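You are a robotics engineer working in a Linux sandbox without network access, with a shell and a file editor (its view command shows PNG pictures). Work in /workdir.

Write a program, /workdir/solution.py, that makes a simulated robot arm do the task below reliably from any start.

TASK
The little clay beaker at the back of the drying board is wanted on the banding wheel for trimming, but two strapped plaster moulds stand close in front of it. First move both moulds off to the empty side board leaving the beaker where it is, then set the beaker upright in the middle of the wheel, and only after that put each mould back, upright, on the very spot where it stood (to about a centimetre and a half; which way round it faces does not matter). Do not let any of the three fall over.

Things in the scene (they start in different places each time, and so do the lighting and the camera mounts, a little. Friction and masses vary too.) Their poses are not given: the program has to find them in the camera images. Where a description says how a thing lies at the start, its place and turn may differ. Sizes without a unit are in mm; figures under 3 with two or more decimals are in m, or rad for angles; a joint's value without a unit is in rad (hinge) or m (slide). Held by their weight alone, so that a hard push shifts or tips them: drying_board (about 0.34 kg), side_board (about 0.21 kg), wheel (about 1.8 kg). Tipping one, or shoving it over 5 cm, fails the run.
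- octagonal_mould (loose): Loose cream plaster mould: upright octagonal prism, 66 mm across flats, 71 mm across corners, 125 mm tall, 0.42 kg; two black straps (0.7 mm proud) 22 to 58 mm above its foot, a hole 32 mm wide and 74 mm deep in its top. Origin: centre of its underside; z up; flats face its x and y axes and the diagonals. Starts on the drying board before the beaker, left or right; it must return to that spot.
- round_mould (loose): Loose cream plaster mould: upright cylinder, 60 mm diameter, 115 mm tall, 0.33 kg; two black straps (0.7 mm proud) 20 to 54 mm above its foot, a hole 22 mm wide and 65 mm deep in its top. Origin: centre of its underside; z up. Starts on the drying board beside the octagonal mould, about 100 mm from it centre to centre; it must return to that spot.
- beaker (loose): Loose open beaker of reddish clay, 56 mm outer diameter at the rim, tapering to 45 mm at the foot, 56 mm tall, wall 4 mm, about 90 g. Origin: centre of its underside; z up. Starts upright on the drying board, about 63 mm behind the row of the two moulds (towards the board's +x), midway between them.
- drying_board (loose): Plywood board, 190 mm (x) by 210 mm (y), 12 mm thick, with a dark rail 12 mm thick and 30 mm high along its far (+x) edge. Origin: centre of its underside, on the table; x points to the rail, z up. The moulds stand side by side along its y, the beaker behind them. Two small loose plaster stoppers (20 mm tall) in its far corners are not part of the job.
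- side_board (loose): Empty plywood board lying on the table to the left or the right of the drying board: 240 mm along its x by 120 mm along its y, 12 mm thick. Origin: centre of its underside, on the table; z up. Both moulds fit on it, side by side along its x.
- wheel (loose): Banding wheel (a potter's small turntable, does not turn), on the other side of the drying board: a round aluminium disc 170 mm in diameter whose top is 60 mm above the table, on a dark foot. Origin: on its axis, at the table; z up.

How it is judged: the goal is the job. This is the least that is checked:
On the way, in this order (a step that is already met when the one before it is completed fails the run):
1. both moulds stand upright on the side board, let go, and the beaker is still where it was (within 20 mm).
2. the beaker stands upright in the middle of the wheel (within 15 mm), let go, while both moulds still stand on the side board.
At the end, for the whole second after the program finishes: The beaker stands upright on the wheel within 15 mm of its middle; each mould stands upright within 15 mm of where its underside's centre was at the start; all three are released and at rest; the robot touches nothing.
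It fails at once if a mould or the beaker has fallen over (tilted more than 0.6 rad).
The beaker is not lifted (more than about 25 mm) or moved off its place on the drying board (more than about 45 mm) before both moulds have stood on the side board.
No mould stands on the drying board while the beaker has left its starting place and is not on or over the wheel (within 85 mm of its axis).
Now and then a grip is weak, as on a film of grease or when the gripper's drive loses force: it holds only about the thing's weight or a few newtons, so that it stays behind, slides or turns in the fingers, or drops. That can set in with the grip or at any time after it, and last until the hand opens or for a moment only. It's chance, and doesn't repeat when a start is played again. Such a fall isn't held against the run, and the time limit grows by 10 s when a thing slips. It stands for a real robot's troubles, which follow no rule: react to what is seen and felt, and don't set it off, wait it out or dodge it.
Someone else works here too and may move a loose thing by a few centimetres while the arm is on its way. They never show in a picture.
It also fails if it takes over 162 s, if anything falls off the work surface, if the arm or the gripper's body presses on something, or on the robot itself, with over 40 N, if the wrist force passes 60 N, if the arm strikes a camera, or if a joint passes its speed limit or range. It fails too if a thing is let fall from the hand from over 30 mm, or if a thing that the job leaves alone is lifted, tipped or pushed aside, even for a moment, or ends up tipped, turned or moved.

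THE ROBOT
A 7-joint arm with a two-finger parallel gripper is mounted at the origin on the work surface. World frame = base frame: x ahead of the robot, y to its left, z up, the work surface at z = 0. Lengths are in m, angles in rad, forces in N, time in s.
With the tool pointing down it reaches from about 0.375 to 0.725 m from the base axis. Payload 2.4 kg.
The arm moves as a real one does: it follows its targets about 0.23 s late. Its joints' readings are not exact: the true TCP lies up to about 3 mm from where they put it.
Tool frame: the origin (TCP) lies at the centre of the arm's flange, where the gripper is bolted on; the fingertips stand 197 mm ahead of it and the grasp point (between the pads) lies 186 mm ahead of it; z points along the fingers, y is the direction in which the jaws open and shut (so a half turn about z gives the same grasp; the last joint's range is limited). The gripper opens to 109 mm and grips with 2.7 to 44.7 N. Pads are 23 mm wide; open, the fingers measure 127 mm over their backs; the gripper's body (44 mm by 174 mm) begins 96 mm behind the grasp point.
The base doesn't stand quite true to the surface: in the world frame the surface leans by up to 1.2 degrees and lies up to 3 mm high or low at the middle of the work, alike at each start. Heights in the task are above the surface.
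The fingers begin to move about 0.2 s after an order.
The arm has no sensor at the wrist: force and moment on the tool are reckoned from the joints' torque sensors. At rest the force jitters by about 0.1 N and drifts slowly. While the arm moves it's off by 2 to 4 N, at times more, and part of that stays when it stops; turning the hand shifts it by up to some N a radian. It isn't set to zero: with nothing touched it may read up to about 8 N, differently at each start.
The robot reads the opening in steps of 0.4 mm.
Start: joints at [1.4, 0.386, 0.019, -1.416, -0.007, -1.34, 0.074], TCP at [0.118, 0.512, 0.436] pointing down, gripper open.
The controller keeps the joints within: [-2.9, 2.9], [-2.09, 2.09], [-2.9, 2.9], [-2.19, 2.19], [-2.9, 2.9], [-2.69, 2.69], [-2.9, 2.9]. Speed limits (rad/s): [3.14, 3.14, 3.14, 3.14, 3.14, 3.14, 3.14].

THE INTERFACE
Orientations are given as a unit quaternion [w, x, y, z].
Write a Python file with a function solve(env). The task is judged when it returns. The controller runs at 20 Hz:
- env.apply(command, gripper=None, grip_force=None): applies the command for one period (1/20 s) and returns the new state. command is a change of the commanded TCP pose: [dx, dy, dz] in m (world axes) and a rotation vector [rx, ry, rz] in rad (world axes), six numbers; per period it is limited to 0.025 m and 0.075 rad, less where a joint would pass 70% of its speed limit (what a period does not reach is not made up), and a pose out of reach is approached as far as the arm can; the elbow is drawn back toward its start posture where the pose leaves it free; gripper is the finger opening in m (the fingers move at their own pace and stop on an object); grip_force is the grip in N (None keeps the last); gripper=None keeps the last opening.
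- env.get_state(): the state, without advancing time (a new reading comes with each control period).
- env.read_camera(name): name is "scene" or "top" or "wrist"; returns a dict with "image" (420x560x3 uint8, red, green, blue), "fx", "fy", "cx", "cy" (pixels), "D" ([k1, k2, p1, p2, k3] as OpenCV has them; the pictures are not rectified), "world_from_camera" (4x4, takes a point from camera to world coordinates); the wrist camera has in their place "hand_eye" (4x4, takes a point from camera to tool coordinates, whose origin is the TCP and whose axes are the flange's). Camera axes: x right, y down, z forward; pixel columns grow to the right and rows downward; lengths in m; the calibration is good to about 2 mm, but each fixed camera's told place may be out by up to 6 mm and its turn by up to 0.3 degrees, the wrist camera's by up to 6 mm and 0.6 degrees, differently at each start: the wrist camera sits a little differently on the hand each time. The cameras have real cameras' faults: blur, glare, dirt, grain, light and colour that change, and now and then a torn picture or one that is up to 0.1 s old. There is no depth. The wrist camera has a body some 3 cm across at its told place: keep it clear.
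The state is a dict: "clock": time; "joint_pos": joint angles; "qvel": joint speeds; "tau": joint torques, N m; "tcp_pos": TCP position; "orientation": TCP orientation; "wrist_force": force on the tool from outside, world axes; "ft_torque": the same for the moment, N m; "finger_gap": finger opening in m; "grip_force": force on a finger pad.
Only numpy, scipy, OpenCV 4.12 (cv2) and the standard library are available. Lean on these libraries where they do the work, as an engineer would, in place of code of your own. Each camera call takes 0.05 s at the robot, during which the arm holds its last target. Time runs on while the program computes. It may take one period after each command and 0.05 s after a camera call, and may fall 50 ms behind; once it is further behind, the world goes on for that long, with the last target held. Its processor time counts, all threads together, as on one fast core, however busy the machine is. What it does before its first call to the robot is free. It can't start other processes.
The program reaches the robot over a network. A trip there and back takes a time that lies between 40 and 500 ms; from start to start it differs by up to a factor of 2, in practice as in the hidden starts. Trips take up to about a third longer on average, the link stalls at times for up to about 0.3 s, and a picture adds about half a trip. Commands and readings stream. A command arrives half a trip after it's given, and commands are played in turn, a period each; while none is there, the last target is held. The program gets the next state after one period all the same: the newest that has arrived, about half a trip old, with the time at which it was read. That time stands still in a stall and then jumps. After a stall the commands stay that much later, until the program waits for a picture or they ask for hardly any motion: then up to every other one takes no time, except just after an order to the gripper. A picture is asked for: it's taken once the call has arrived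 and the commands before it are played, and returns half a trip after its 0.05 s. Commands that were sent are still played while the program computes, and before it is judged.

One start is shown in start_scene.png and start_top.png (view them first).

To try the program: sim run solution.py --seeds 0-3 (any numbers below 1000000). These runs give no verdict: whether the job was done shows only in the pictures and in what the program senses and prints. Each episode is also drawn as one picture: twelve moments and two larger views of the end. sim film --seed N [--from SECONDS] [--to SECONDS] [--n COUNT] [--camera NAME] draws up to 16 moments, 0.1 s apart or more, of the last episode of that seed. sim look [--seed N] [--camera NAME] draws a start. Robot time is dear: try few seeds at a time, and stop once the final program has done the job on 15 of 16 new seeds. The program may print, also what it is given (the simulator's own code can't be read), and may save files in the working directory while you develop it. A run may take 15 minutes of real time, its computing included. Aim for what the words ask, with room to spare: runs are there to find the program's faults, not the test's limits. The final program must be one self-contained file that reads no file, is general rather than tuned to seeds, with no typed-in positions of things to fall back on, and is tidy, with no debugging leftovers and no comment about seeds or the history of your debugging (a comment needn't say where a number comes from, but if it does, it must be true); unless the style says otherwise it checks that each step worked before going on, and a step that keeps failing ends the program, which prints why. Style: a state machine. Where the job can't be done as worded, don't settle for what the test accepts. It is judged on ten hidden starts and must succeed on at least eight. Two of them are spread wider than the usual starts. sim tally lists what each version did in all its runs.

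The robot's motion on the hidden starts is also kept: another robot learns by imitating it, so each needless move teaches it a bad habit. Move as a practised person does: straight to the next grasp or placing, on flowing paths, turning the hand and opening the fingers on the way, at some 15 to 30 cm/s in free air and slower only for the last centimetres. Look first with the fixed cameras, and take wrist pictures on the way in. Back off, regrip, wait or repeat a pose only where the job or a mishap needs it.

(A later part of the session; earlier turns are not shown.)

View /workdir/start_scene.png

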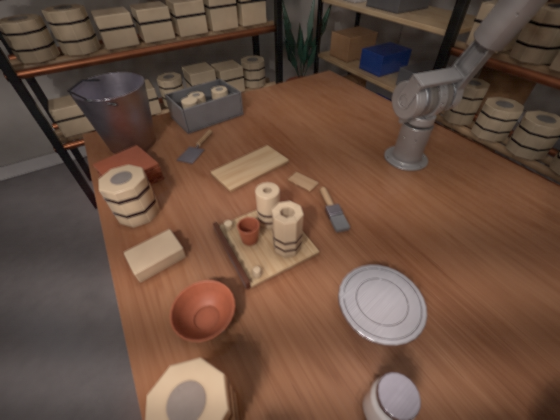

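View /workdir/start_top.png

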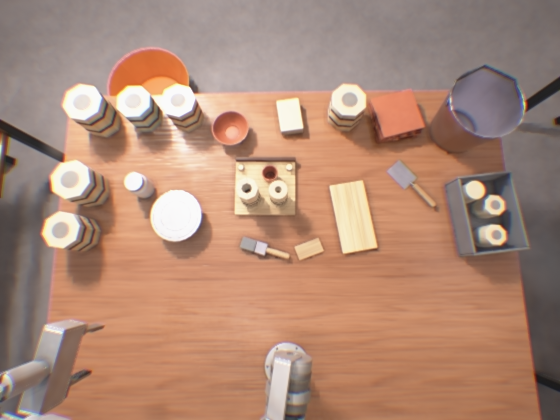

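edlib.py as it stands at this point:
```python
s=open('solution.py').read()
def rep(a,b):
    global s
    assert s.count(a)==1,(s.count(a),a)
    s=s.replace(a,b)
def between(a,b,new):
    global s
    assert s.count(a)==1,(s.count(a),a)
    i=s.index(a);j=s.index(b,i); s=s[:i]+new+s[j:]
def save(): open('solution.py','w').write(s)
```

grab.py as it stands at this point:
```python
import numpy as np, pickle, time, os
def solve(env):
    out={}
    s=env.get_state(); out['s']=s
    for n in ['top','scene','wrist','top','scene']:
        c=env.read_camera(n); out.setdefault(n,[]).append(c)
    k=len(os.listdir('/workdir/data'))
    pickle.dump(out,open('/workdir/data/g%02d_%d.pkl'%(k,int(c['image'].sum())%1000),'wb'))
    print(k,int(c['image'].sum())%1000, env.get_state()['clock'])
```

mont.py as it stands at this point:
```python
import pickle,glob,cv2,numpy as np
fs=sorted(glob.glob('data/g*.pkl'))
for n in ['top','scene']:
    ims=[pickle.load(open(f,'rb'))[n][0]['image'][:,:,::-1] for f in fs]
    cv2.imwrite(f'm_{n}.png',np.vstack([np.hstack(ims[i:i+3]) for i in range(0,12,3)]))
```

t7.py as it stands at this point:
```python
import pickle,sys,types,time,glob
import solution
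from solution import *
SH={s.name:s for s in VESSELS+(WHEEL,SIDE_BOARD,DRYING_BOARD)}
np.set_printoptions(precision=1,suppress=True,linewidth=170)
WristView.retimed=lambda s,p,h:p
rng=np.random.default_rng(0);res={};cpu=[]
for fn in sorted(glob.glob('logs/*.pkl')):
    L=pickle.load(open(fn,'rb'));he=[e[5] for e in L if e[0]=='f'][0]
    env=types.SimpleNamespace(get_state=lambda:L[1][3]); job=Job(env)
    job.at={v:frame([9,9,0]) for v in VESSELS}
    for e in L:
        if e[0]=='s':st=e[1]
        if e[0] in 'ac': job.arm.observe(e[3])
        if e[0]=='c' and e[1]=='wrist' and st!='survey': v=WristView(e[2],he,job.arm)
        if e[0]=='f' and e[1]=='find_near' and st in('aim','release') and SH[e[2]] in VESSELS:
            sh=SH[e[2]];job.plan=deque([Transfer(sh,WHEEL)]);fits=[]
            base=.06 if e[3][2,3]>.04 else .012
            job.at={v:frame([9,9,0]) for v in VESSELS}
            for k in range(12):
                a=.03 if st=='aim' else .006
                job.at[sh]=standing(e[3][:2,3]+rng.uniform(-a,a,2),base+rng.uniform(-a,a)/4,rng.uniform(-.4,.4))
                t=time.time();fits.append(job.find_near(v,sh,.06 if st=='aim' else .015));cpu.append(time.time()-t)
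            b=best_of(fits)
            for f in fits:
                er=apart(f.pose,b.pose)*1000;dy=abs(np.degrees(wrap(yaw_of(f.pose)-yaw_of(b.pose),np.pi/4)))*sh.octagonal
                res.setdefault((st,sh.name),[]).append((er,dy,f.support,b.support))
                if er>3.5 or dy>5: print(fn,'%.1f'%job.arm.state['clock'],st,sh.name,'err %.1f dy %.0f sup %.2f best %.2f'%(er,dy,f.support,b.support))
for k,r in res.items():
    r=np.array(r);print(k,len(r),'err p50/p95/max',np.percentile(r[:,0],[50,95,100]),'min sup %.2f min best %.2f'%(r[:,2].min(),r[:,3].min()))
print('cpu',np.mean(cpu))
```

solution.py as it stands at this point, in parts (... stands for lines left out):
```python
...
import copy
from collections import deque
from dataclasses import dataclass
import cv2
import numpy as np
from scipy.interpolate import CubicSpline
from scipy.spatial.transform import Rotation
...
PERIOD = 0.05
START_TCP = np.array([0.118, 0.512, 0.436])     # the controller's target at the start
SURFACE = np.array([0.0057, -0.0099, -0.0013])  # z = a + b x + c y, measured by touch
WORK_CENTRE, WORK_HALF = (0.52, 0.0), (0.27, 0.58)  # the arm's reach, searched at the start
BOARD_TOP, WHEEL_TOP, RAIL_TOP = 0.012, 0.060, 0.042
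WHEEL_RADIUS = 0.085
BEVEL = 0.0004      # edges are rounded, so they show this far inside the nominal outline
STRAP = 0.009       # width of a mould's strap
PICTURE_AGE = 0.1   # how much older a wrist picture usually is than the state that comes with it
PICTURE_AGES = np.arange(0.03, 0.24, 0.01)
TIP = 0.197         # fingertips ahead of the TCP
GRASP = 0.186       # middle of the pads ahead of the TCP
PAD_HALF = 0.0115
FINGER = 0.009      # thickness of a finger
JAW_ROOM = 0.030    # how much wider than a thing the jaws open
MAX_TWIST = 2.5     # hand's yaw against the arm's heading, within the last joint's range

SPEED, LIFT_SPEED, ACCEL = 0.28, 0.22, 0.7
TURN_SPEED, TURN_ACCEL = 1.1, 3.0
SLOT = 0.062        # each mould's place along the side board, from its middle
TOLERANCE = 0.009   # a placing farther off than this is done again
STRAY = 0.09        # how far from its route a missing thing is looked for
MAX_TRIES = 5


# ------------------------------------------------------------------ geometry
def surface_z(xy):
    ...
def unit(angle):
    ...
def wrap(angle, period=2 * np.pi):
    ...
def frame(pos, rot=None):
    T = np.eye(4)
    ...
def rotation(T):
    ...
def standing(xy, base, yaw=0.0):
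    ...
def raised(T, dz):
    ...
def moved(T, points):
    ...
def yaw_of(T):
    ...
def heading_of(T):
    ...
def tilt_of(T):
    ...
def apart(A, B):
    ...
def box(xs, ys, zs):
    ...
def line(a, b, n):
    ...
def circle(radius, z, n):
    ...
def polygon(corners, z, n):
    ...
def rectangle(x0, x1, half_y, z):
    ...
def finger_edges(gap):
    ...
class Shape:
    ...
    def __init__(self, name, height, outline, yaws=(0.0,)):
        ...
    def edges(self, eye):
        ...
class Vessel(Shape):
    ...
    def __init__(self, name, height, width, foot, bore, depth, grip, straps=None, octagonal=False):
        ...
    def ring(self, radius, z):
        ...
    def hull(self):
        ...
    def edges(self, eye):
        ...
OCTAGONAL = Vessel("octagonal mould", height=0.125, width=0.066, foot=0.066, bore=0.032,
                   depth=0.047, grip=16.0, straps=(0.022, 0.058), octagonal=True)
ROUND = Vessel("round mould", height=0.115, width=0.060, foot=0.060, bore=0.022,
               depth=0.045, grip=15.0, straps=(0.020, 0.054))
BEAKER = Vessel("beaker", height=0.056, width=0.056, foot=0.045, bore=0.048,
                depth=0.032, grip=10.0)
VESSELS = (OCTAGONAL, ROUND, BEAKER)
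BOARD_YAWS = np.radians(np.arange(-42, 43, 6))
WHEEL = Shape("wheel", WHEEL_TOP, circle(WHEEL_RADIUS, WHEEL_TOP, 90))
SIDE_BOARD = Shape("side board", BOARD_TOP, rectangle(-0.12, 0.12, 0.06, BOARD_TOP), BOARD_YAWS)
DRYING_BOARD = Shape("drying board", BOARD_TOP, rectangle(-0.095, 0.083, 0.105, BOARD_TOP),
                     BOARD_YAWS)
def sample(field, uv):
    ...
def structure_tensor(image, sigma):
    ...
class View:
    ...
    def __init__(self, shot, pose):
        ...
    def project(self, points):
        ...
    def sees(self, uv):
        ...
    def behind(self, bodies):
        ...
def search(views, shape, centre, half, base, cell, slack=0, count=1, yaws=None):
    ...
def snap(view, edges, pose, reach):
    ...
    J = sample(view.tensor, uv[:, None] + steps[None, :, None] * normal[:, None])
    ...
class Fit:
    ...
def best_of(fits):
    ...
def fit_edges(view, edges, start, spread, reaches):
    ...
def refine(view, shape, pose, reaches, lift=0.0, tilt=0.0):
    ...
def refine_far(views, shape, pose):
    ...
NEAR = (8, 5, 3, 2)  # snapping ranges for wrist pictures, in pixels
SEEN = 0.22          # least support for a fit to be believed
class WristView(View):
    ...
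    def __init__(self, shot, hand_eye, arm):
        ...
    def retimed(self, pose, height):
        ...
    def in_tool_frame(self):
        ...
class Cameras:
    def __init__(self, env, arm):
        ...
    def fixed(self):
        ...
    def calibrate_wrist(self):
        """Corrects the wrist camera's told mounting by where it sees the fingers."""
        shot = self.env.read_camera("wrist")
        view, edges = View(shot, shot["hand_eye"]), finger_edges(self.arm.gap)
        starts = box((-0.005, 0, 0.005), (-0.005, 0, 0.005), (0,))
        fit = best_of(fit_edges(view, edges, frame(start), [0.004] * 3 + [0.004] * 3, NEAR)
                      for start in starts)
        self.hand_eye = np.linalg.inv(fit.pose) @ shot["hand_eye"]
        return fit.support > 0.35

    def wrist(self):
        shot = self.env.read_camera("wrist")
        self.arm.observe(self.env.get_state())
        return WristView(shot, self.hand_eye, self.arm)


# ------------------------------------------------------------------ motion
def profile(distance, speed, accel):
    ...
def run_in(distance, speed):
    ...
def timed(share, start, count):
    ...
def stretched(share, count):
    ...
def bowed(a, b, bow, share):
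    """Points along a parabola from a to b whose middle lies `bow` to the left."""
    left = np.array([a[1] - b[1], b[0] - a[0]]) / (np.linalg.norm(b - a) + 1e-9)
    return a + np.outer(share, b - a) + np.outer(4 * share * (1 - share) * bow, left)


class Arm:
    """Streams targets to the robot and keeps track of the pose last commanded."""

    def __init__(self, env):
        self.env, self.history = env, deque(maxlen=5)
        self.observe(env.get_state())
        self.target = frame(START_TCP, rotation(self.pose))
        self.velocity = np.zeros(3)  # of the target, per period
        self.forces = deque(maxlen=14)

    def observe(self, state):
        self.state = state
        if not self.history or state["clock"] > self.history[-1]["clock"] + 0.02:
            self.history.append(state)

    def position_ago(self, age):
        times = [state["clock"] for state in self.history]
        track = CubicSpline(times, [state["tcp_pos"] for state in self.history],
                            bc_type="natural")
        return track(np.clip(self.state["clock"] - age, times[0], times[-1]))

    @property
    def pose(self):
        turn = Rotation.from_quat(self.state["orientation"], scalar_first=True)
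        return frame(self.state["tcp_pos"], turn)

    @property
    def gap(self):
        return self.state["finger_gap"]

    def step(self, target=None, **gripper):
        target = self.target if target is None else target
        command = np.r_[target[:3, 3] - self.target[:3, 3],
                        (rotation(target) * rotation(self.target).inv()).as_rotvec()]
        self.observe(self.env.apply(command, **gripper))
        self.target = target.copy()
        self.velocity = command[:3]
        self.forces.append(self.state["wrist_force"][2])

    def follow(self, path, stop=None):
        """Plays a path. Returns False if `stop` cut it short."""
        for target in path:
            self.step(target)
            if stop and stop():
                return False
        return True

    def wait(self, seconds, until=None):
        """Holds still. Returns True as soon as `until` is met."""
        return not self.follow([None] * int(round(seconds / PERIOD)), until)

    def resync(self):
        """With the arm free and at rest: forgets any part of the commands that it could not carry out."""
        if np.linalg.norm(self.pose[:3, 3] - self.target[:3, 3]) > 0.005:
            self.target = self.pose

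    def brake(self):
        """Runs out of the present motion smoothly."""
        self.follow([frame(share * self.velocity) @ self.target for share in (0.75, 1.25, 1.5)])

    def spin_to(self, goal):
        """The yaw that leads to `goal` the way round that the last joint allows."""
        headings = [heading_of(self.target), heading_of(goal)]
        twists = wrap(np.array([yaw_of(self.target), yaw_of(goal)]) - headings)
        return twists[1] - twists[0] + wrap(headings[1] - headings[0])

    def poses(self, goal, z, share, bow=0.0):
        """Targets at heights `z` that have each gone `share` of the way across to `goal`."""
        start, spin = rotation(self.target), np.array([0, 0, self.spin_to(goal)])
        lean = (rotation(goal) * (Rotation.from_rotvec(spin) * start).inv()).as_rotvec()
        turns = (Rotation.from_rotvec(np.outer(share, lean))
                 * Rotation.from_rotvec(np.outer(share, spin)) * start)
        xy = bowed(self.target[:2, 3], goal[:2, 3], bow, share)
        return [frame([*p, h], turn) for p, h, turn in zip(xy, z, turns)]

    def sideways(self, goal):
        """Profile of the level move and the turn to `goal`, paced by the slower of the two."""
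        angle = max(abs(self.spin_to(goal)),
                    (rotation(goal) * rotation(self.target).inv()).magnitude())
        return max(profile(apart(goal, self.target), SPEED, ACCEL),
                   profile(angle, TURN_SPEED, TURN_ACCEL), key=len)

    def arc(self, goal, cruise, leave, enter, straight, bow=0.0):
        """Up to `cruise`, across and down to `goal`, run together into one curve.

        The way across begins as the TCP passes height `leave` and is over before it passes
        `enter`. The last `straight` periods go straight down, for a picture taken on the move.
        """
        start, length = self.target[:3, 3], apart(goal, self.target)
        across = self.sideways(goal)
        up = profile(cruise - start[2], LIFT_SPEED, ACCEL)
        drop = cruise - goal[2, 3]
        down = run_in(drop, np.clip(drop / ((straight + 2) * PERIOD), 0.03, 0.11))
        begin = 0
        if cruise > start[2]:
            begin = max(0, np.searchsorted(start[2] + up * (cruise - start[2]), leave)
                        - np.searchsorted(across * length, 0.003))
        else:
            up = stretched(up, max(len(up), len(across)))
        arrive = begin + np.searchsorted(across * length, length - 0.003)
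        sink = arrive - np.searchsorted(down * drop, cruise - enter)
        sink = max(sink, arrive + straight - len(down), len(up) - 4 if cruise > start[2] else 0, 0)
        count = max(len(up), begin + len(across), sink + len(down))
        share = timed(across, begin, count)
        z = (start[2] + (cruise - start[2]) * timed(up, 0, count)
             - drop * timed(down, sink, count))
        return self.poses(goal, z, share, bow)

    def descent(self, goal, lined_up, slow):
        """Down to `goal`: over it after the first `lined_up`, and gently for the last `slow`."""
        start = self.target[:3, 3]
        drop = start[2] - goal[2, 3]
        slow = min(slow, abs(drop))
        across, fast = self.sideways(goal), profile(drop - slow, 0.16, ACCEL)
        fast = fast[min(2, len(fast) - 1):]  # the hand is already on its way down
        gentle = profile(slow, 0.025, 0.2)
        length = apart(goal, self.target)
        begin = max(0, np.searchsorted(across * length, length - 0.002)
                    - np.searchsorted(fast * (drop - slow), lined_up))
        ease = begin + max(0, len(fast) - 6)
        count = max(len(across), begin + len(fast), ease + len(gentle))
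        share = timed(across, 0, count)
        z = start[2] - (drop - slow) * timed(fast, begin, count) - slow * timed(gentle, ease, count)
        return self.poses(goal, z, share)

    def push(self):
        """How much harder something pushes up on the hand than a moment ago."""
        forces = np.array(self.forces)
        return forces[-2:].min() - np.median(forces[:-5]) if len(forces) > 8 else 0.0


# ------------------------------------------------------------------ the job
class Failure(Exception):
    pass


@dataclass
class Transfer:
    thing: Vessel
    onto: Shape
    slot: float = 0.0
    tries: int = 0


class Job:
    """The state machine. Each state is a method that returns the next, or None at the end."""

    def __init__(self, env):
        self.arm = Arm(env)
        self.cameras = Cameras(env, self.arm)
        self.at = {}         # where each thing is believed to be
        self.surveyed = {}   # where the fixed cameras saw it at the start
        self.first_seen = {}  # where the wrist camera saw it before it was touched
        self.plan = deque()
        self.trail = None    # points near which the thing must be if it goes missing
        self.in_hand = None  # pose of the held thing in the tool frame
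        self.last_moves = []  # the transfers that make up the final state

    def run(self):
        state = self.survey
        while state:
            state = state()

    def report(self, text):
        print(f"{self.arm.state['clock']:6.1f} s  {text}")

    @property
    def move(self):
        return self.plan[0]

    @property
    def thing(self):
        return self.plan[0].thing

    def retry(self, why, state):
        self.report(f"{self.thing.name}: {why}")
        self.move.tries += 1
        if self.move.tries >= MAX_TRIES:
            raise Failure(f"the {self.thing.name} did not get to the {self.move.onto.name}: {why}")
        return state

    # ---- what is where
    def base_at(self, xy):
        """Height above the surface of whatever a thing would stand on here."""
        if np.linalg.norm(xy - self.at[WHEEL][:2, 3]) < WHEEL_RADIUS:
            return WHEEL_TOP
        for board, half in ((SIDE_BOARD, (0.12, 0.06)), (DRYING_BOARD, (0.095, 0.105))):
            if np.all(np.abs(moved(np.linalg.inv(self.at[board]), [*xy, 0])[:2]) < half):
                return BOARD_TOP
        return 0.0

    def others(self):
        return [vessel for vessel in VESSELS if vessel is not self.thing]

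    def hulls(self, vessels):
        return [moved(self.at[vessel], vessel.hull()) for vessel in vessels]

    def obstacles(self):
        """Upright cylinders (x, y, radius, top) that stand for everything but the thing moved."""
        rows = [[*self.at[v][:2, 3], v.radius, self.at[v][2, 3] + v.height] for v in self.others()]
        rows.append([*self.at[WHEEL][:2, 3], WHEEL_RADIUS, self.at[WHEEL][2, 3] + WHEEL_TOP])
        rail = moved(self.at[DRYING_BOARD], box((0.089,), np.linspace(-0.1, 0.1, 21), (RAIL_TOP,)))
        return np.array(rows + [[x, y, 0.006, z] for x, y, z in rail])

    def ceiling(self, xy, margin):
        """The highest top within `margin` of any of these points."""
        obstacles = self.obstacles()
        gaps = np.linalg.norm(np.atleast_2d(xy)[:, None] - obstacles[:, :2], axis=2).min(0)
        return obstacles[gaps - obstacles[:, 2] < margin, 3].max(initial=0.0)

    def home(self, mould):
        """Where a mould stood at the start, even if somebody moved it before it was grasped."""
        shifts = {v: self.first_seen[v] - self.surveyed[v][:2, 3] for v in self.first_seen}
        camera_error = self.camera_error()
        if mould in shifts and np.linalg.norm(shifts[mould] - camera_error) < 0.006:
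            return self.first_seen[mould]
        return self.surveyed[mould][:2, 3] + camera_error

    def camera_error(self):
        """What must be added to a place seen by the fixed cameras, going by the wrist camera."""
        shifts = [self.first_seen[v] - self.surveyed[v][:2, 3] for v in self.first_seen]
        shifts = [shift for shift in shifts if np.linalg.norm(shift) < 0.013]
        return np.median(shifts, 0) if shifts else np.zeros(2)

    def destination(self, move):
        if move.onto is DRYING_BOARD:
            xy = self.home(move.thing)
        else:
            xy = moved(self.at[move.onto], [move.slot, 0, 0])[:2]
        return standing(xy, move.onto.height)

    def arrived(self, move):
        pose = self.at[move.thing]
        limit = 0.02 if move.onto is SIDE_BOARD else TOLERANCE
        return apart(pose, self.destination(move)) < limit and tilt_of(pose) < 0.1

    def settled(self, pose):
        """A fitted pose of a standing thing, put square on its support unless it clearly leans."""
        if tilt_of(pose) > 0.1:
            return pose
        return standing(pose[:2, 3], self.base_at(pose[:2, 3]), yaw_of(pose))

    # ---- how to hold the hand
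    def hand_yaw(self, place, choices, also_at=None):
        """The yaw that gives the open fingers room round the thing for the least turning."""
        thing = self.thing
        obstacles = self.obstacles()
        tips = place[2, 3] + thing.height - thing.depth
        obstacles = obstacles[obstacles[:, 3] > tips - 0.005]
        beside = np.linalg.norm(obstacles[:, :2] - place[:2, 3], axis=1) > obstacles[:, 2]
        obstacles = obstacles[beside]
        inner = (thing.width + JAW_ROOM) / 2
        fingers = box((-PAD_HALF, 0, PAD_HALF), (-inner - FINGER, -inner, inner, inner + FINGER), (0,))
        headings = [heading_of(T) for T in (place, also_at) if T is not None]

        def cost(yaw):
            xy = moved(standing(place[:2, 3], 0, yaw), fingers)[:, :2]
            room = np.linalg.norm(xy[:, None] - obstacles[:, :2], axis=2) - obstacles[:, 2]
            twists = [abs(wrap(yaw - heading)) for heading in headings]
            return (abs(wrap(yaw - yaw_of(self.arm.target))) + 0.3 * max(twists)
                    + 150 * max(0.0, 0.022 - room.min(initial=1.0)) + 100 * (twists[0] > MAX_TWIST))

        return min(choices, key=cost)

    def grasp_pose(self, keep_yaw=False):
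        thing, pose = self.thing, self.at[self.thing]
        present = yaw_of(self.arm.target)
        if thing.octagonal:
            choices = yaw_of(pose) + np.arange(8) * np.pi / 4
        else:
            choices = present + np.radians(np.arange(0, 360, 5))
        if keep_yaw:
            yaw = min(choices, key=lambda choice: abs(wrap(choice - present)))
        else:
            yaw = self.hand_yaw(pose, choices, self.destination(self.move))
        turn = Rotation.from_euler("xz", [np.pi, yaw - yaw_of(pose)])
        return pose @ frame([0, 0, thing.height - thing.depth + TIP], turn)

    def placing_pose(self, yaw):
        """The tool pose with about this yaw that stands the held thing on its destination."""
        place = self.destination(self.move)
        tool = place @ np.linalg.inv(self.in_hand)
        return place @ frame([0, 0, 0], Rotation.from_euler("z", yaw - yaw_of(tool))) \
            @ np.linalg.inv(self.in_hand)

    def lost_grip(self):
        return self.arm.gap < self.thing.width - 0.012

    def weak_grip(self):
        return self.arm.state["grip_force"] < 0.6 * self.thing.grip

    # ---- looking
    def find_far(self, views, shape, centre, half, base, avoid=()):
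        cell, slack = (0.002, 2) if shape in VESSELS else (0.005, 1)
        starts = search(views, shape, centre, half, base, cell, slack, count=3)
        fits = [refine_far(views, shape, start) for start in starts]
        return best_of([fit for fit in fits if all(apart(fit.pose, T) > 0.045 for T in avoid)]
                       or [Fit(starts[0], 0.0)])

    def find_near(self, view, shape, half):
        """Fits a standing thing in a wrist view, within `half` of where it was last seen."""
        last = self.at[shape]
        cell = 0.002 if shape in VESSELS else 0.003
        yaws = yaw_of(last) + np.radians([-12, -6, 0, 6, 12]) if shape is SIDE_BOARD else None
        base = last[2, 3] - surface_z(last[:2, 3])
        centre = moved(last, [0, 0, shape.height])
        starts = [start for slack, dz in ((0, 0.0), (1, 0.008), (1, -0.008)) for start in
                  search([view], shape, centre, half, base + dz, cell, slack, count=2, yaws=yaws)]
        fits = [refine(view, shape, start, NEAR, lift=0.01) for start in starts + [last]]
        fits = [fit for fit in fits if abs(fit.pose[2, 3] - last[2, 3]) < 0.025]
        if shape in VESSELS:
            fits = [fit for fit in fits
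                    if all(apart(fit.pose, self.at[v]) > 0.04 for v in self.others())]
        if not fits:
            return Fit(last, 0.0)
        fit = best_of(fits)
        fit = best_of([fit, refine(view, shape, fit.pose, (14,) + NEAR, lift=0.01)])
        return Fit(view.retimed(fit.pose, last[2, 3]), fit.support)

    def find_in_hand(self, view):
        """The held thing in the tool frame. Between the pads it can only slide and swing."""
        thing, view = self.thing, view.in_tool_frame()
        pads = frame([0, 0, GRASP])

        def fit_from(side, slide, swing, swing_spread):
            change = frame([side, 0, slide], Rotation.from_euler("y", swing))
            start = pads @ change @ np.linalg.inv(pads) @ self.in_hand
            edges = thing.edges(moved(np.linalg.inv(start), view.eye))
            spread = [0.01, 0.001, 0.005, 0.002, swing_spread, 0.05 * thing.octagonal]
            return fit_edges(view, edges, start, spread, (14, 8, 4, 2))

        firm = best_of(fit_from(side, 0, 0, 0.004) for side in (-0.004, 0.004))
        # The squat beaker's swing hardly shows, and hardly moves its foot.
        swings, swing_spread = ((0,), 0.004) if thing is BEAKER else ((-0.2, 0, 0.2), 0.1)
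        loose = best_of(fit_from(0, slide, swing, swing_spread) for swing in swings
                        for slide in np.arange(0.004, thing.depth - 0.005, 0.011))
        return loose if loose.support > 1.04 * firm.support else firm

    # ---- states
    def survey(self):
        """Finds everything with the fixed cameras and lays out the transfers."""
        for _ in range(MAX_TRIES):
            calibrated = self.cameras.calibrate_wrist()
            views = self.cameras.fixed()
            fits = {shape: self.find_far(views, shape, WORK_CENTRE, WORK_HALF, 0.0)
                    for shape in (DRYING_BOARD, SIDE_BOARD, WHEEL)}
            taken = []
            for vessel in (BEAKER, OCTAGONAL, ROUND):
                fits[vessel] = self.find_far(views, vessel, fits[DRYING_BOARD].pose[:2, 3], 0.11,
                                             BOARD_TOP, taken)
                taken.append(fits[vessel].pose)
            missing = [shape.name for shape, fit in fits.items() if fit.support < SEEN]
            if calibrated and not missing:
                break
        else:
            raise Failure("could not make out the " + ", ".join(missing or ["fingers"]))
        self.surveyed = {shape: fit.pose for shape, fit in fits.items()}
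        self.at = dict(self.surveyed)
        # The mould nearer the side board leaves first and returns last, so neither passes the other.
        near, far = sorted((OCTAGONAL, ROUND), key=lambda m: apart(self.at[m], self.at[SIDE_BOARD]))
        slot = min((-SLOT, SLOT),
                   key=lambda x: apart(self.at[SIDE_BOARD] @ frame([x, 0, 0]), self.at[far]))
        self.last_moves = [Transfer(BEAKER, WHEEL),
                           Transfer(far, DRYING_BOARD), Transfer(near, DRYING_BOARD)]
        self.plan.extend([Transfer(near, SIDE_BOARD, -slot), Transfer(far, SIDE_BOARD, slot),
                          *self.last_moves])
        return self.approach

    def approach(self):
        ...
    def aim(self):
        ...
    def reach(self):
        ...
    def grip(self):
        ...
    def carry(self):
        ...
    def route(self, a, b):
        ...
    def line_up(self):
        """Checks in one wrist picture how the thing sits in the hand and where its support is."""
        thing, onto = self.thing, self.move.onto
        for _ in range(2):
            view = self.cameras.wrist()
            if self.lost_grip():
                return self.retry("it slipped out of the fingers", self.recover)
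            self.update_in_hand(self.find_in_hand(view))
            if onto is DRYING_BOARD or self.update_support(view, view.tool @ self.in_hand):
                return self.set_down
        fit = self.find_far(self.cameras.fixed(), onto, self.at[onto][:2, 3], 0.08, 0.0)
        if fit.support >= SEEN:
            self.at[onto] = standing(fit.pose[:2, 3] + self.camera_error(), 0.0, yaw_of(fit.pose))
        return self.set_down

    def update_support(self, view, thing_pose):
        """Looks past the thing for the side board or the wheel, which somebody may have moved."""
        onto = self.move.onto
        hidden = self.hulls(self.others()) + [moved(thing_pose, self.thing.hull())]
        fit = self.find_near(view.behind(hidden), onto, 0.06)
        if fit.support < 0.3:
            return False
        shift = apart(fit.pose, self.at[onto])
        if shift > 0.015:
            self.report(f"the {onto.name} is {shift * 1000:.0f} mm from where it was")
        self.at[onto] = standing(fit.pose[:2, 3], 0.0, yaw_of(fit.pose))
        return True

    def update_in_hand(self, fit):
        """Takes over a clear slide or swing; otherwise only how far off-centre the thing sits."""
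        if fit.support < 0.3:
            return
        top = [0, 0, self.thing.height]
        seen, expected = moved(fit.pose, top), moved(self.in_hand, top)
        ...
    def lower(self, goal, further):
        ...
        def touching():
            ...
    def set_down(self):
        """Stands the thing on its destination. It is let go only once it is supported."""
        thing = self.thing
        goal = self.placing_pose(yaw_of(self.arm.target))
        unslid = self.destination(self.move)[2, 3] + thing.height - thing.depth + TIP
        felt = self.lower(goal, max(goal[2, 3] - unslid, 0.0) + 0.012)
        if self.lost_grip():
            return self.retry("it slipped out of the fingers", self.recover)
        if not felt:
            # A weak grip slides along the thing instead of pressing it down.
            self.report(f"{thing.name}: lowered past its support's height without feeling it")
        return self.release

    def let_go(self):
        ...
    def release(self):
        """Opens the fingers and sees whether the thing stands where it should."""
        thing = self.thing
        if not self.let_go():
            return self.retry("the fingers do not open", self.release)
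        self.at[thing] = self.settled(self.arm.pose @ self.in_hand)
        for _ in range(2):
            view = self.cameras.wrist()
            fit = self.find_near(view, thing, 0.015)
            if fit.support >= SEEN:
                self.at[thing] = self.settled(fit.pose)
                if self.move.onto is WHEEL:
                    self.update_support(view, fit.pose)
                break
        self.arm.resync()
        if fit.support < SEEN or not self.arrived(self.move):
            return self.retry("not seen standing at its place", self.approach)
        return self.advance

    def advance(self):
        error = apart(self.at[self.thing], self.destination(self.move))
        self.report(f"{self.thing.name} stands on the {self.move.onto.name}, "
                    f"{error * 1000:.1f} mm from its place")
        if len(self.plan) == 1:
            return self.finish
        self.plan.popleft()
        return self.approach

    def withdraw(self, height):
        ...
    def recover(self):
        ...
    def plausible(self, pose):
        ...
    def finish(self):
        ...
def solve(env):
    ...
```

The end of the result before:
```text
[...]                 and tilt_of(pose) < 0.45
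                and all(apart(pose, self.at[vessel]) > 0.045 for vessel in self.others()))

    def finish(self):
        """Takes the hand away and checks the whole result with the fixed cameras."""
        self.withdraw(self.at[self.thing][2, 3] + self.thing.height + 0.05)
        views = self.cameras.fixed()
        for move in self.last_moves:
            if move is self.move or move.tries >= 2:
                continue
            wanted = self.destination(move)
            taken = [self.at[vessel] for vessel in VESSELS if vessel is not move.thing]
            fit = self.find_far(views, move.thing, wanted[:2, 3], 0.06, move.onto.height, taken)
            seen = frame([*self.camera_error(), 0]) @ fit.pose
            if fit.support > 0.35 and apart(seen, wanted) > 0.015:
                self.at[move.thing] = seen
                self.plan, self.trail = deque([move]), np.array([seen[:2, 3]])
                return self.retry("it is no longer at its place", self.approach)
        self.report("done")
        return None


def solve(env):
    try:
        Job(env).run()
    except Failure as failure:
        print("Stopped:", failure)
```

```bash
cd /workdir; cat > ed.py <<'E'
import edlib,re
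from edlib import rep,between,save
def cut(name):
    s=edlib.s;i=s.index("    def %s("%name);m=re.search(r"\n    (def |# ----|@)",s[i+5:]);j=i+5+m.start()+1
    edlib.s=s[:i]+s[j:];return s[i:j]
rep('"""With the arm free and at rest: forgets any part of the commands that it could not carry out."""','"""With the arm free and at rest: forgets what it could not carry out of the commands."""')
between("        self.at = {}  ","    def run(",'''        self.at = {}          # where each thing is believed to be
        self.surveyed = {}    # where the fixed cameras saw it at the start
        self.first_seen = {}  # where the wrist camera saw it before it was touched
        self.plan = deque()   # the transfers still to do, the present one first
        self.last_moves = []  # the transfers that make up the final state
        self.trail = None     # points near which the thing must be if it goes missing
        self.in_hand = None   # pose of the held thing in the tool frame

''')
# wrist calibration falls back on the told mounting
between('        shot = self.env.read_camera("wrist")\n        view, edges',"    def wrist(self)",'''        starts = box((-0.005, 0, 0.005), (-0.005, 0, 0.005), (0,))
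        for _ in range(3):
            shot = self.env.read_camera("wrist")
            view, edges = View(shot, shot["hand_eye"]), finger_edges(self.arm.gap)
            fit = best_of(fit_edges(view, edges, frame(start), [0.004] * 6, NEAR)
                          for start in starts)
            if fit.support > 0.35:
                self.hand_eye = np.linalg.inv(fit.pose) @ shot["hand_eye"]
                return
        print("The fingers cannot be made out; going by the wrist camera's told mounting.")
        self.hand_eye = shot["hand_eye"]

''')
between("        for _ in range(MAX_TRIES):\n            calibrated","        self.surveyed = {shape",'''        self.cameras.calibrate_wrist()
        for _ in range(MAX_TRIES):
            fits = self.find_all(self.cameras.fixed())
            missing = [shape.name for shape, fit in fits.items() if fit.support < SEEN]
            if not missing:
                break
        else:
            raise Failure("could not make out the " + ", ".join(missing))
''')
rep("    def find_near(",'''    def find_all(self, views):
        fits = {shape: self.find_far(views, shape, WORK_CENTRE, WORK_HALF, 0.0)
                for shape in (DRYING_BOARD, SIDE_BOARD, WHEEL)}

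        def on_board(order):
            found = {}
            for vessel in order:
                found[vessel] = self.find_far(views, vessel, fits[DRYING_BOARD].pose[:2, 3], 0.11,
                                              BOARD_TOP, [fit.pose for fit in found.values()])
            return found

        # The moulds look alike from afar, so each gets first choice once.
        vessels = max(map(on_board, [(BEAKER, OCTAGONAL, ROUND), (BEAKER, ROUND, OCTAGONAL)]),
                      key=lambda found: sum(fit.support for fit in found.values()))
        return {**fits, **vessels}

    def find_near(''')
between("        # The mould nearer the side board","        self.last_moves = [Transfer",'''        # The mould nearer the side board leaves first and returns last: neither passes the other.
        near, far = sorted((OCTAGONAL, ROUND), key=lambda m: apart(self.at[m], self.at[SIDE_BOARD]))
        far_slot, near_slot = self.slots(far)
''')
rep('''Transfer(near, SIDE_BOARD, -slot), Transfer(far, SIDE_BOARD, slot),
                          *self.last_moves''','''Transfer(near, SIDE_BOARD, near_slot),
                          Transfer(far, SIDE_BOARD, far_slot), *self.last_moves''')
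rep("    def destination(",'''    def slots(self, mould):
        """Two places along the side board within the arm's reach, the nearer to `mould` first."""
        def place(x):
            return self.at[SIDE_BOARD] @ frame([x, 0, 0])

        def out_of_reach(pair):
            radii = np.array([np.linalg.norm(place(x)[:2, 3]) for x in pair])
            return np.abs(radii - np.clip(radii, *REACH)).max()

        return sorted(min(SLOTS, key=out_of_reach), key=lambda x: apart(place(x), self.at[mould]))

    def destination(''')
rep("SLOT = 0.062        # each mould's place along the side board, from its middle\n",
'''REACH = (0.375, 0.725)
# Pairs of places along the side board, the roomiest first.
SLOTS = ((-0.062, 0.062), (-0.072, 0.038), (-0.038, 0.072))
''')
rep('''        fit = best_of(fits)
        fit = best_of([fit, refine''','''        # Where the picture leaves a doubt, the thing has not moved.
        fit = max(fits, key=lambda fit: fit.support * (1.06 if apart(fit.pose, last) < 0.01 else 1))
        fit = best_of([fit, refine''')
rep("                if self.move.onto is WHEEL:\n","                if self.move.onto is not DRYING_BOARD:\n")
rep('"""Stands the thing on its destination. It is let go only once it is supported."""','"""Lowers the thing onto its destination by feel."""')
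a=cut("plausible");rep("    def settled(",a+"    def settled(")
a=cut("route");rep("    def lost_grip(",a+"    def lost_grip(")
a=cut("update_support")+cut("update_in_hand");b=cut("lower")+cut("let_go")+cut("withdraw")
rep("    # ---- states",a+"    # ---- small actions\n"+b+"    # ---- states")
rep("# ---- how to hold the hand","# ---- how to hold and carry")
rep('''        tool = place @ np.linalg.inv(self.in_hand)
        return place @ frame([0, 0, 0], Rotation.from_euler("z", yaw - yaw_of(tool))) \\
            @ np.linalg.inv(self.in_hand)''','''        tool = np.linalg.inv(self.in_hand)
        turn = Rotation.from_euler("z", yaw - yaw_of(place @ tool))
        return place @ frame([0, 0, 0], turn) @ tool''')
rep("    def advance(self):\n",'    def advance(self):\n        """Ticks off the transfer and takes up the next."""\n')
rep('''        inner = (thing.width + JAW_ROOM) / 2
        fingers = box((-PAD_HALF, 0, PAD_HALF), (-inner - FINGER, -inner, inner, inner + FINGER), (0,))''','''        inner = (thing.width + JAW_ROOM) / 2
        outer = inner + FINGER
        fingers = box((-PAD_HALF, 0, PAD_HALF), (-outer, -inner, inner, outer), (0,))''')
save()
E
python3 ed.py; awk 'length>100{print FILENAME": "FNR}' solution.py
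sim run grab.py --seeds 100-123 | tail -1
cat > t8.py <<'E'
import pickle,glob,types,time
from solution import *
for f in sorted(glob.glob('data/g*.pkl')):
    d=pickle.load(open(f,'rb'))
    env=types.SimpleNamespace(get_state=lambda:d['s'],read_camera=lambda n:d[n][0]);j=Job(env);t=time.time()
    j.cameras.calibrate_wrist();V=j.cameras.fixed();F=j.find_all(V);t=time.time()-t
    D=np.linalg.inv(F[DRYING_BOARD].pose)
    sw=max(refine_far(V,ROUND,search(V,ROUND,F[OCTAGONAL].pose[:2,3],.01,.012,.002,2)[0]).support,0)+refine_far(V,OCTAGONAL,search(V,OCTAGONAL,F[ROUND].pose[:2,3],.01,.012,.002,2)[0]).support
    print(f[5:8],' '.join('%.2f'%x.support for x in F.values()),'swap margin %.2f'%(F[ROUND].support+F[OCTAGONAL].support-sw),[np.round((D@F[v].pose)[:2,3]*1000).astype(int).tolist() for v in VESSELS],'yaw %3.0f %3.0f'%tuple(np.degrees(yaw_of(F[b].pose)) for b in(DRYING_BOARD,SIDE_BOARD)),'r',[round(float(np.linalg.norm(F[b].pose[:2,3])),2) for b in (BEAKER,SIDE_BOARD,WHEEL)],np.round((j.cameras.hand_eye-d['wrist'][0]['hand_eye'])[:3,3]*1000),'%.1fs'%t)
q=[max(e[3]['joint_pos'][3] for e in pickle.load(open(f,'rb')) if e[0]=='a') for f in glob.glob('logs/*.pkl')];print(np.round(sorted(q),2))
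E
python3 t8.py
```

```text
24 run
g00 0.44 0.59 0.67 0.45 0.39 0.44 swap margin 0.32 [[-37, 54], [-38, -59], [27, 5]] yaw -14   5 r [0.59, 0.49, 0.56] [ 2. -2.  2.] 0.7s
g01 0.53 0.75 0.68 0.56 0.47 0.48 swap margin 0.38 [[-30, -51], [-28, 50], [43, -14]] yaw  13  -2 r [0.72, 0.62, 0.63] [1. 5. 2.] 0.5s
g02 0.48 0.69 0.70 0.47 0.48 0.52 swap margin 0.41 [[-51, 59], [-43, -51], [19, -1]] yaw -12 -10 r [0.64, 0.52, 0.64] [ 3. -0. -0.] 0.6s
g03 0.49 0.67 0.76 0.49 0.47 0.52 swap margin 0.42 [[-42, 51], [-46, -54], [21, -3]] yaw -12  -8 r [0.69, 0.58, 0.63] [-3.  0. -4.] 0.6s
g04 0.47 0.66 0.58 0.44 0.41 0.41 swap margin 0.36 [[-32, -61], [-40, 47], [36, 7]] yaw  -6 -10 r [0.64, 0.51, 0.53] [-6. -1. -2.] 0.6s
g05 0.50 0.66 0.72 0.52 0.47 0.45 swap margin 0.30 [[-41, -50], [-46, 62], [28, 6]] yaw   3  -8 r [0.64, 0.59, 0.59] [-2.  0.  3.] 0.5s
g06 0.36 0.63 0.57 0.38 0.42 0.46 swap margin 0.37 [[-27, 50], [-32, -49], [38, -5]] yaw  -3  -4 r [0.71, 0.7, 0.6] [-1. -1.  5.] 0.5s
g07 0.53 0.72 0.76 0.49 0.53 0.59 swap margin 0.53 [[-62, 51], [-42, -50], [25, -8]] yaw  -8   7 r [0.64, 0.53, 0.6] [-1.  2.  2.] 0.5s
g08 0.52 0.74 0.68 0.47 0.47 0.52 swap margin 0.43 [[-60, 56], [-42, -51], [19, -6]] yaw   8  -3 r [0.69, 0.68, 0.53] [0. 3. 2.] 0.5s
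g09 0.46 0.62 0.58 0.48 0.35 0.39 swap margin 0.30 [[-47, 43], [-37, -51], [26, -1]] yaw   8  10 r [0.7, 0.61, 0.6] [-2. -2.  2.] 0.6s
g10 0.46 0.65 0.74 0.45 0.50 0.47 swap margin 0.37 [[-43, 49], [-43, -54], [27, -16]] yaw -10   7 r [0.63, 0.55, 0.47] [ 2.  4. -2.] 0.6s
g11 0.50 0.66 0.65 0.51 0.46 0.50 swap margin 0.37 [[-52, 48], [-54, -44], [25, 7]] yaw -13  -8 r [0.6, 0.6, 0.52] [ 3. -1. -2.] 0.6s
g12 0.40 0.68 0.59 0.34 0.50 0.47 swap margin 0.38 [[-38, -52], [-44, 49], [20, -2]] yaw -13   9 r [0.55, 0.57, 0.43] [2. 1. 1.] 0.6s
g13 0.51 0.69 0.72 0.48 0.49 0.58 swap margin 0.39 [[-32, -58], [-47, 44], [27, -13]] yaw  -5   2 r [0.53, 0.59, 0.45] [-4.  1. -5.] 0.6s
g14 0.54 0.75 0.68 0.53 0.50 0.44 swap margin 0.35 [[-47, -50], [-39, 48], [26, -2]] yaw  10   4 r [0.62, 0.63, 0.51] [ 1. -2.  0.] 0.6s
g15 0.47 0.67 0.73 0.52 0.50 0.55 swap margin 0.40 [[-40, 50], [-37, -50], [32, -14]] yaw   3  -3 r [0.55, 0.51, 0.48] [1. 0. 3.] 0.6s
g16 0.48 0.73 0.63 0.49 0.53 0.55 swap margin 0.43 [[-58, 57], [-45, -49], [18, -2]] yaw -11  -2 r [0.61, 0.51, 0.56] [1. 2. 2.] 0.5s
g17 0.51 0.74 0.66 0.50 0.55 0.55 swap margin 0.48 [[-34, -60], [-57, 33], [39, 28]] yaw  -1  -7 r [0.65, 0.58, 0.53] [-2.  0.  3.] 0.5s
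g18 0.50 0.67 0.72 0.56 0.46 0.49 swap margin 0.40 [[-44, -45], [-41, 46], [33, 13]] yaw   0   1 r [0.65, 0.62, 0.52] [-2. -5.  2.] 0.6s
g19 0.50 0.67 0.71 0.50 0.49 0.55 swap margin 0.43 [[-54, 50], [-41, -52], [26, -1]] yaw   7  11 r [0.58, 0.49, 0.5] [-1. -1. -1.] 0.5s
g20 0.50 0.68 0.76 0.52 0.49 0.50 swap margin 0.38 [[-45, 53], [-46, -44], [32, 1]] yaw  -4   9 r [0.68, 0.63, 0.51] [ 2.  2. -3.] 0.5s
g21 0.45 0.75 0.59 0.45 0.33 0.48 swap margin 0.21 [[-40, 70], [-59, -53], [33, 10]] yaw  -5  -0 r [0.71, 0.56, 0.66] [-3. -5.  1.] 0.5s
g22 0.51 0.68 0.66 0.43 0.51 0.48 swap margin 0.40 [[-50, -50], [-41, 49], [23, -3]] yaw  -0   5 r [0.6, 0.57, 0.43] [2. 1. 3.] 0.5s
g23 0.48 0.72 0.62 0.48 0.46 0.46 swap margin 0.32 [[-43, 46], [-37, -60], [31, 20]] yaw   4  11 r [0.68, 0.6, 0.62] [ 0. -0.  1.] 0.5s
g24 0.42 0.72 0.64 0.43 0.47 0.51 swap margin 0.39 [[-32, 51], [-32, -49], [31, -5]] yaw -14  -5 r [0.58, 0.58, 0.46] [-2. -3.  2.] 0.5s
g25 0.48 0.64 0.74 0.53 0.44 0.50 swap margin 0.36 [[-33, -55], [-39, 52], [38, -22]] yaw   3  -8 r [0.52, 0.47, 0.48] [-7.  0.  1.] 0.5s
g26 0.51 0.70 0.56 0.46 0.45 0.49 swap margin 0.35 [[-41, 43], [-56, -57], [36, 7]] yaw   7   0 r [0.62, 0.49, 0.62] [ 0.  1. -3.] 0.5s
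g27 0.46 0.58 0.70 0.47 0.45 0.50 swap margin 0.40 [[-50, -50], [-44, 48], [32, 12]] yaw   9  -2 r [0.65, 0.61, 0.49] [-4.  1. -5.] 0.5s
g28 0.49 0.68 0.58 0.49 0.41 0.53 swap margin 0.37 [[-47, 57], [-25, -50], [39, 15]] yaw  13   1 r [0.65, 0.57, 0.59] [-7.  4. -1.] 0.6s
g29 0.45 0.64 0.66 0.44 0.45 0.48 swap margin 0.32 [[-46, 58], [-53, -38], [30, -3]] yaw  -4  -2 r [0.63, 0.48, 0.58] [-4.  1. -5.] 0.6s
g30 0.48 0.67 0.69 0.46 0.42 0.43 swap margin 0.28 [[-49, 48], [-53, -56], [30, -13]] yaw  -8  10 r [0.62, 0.58, 0.46] [-2.  3. -1.] 0.5s
g31 0.46 0.74 0.70 0.42 0.47 0.52 swap margin 0.42 [[-39, -63], [-29, 42], [41, -31]] yaw -10 -11 r [0.58, 0.47, 0.51] [ 5. -1.  3.] 0.5s
g32 0.47 0.68 0.64 0.52 0.47 0.47 swap margin 0.37 [[-45, 49], [-45, -54], [18, -5]] yaw   5  -3 r [0.68, 0.6, 0.6] [-3.  4. -1.] 0.5s
g33 0.50 0.68 0.73 0.46 0.43 0.50 swap margin 0.36 [[-43, 50], [-49, -51], [20, -1]] yaw   2  -3 r [0.62, 0.5, 0.61] [-5. -3.  3.] 0.5s
g34 0.47 0.72 0.64 0.47 0.50 0.55 swap margin 0.41 [[-59, -49], [-55, 51], [10, -7]] yaw  -9 -10 r [0.63, 0.52, 0.59] [ 0. -0. -3.] 0.5s
g35 0.43 0.59 0.73 0.46 0.46 0.42 swap margin 0.35 [[-40, 49], [-35, -61], [29, 0]] yaw  -9  -5 r [0.66, 0.61, 0.53] [-0.  1.  3.] 0.5s
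[-1.42 -1.42 -1.41 -1.38 -1.37 -1.25 -1.21 -1.19 -1.16 -1.16 -1.15 -1.14
 -1.14 -0.96 -0.95 -0.92 -0.69 -0.49]
```

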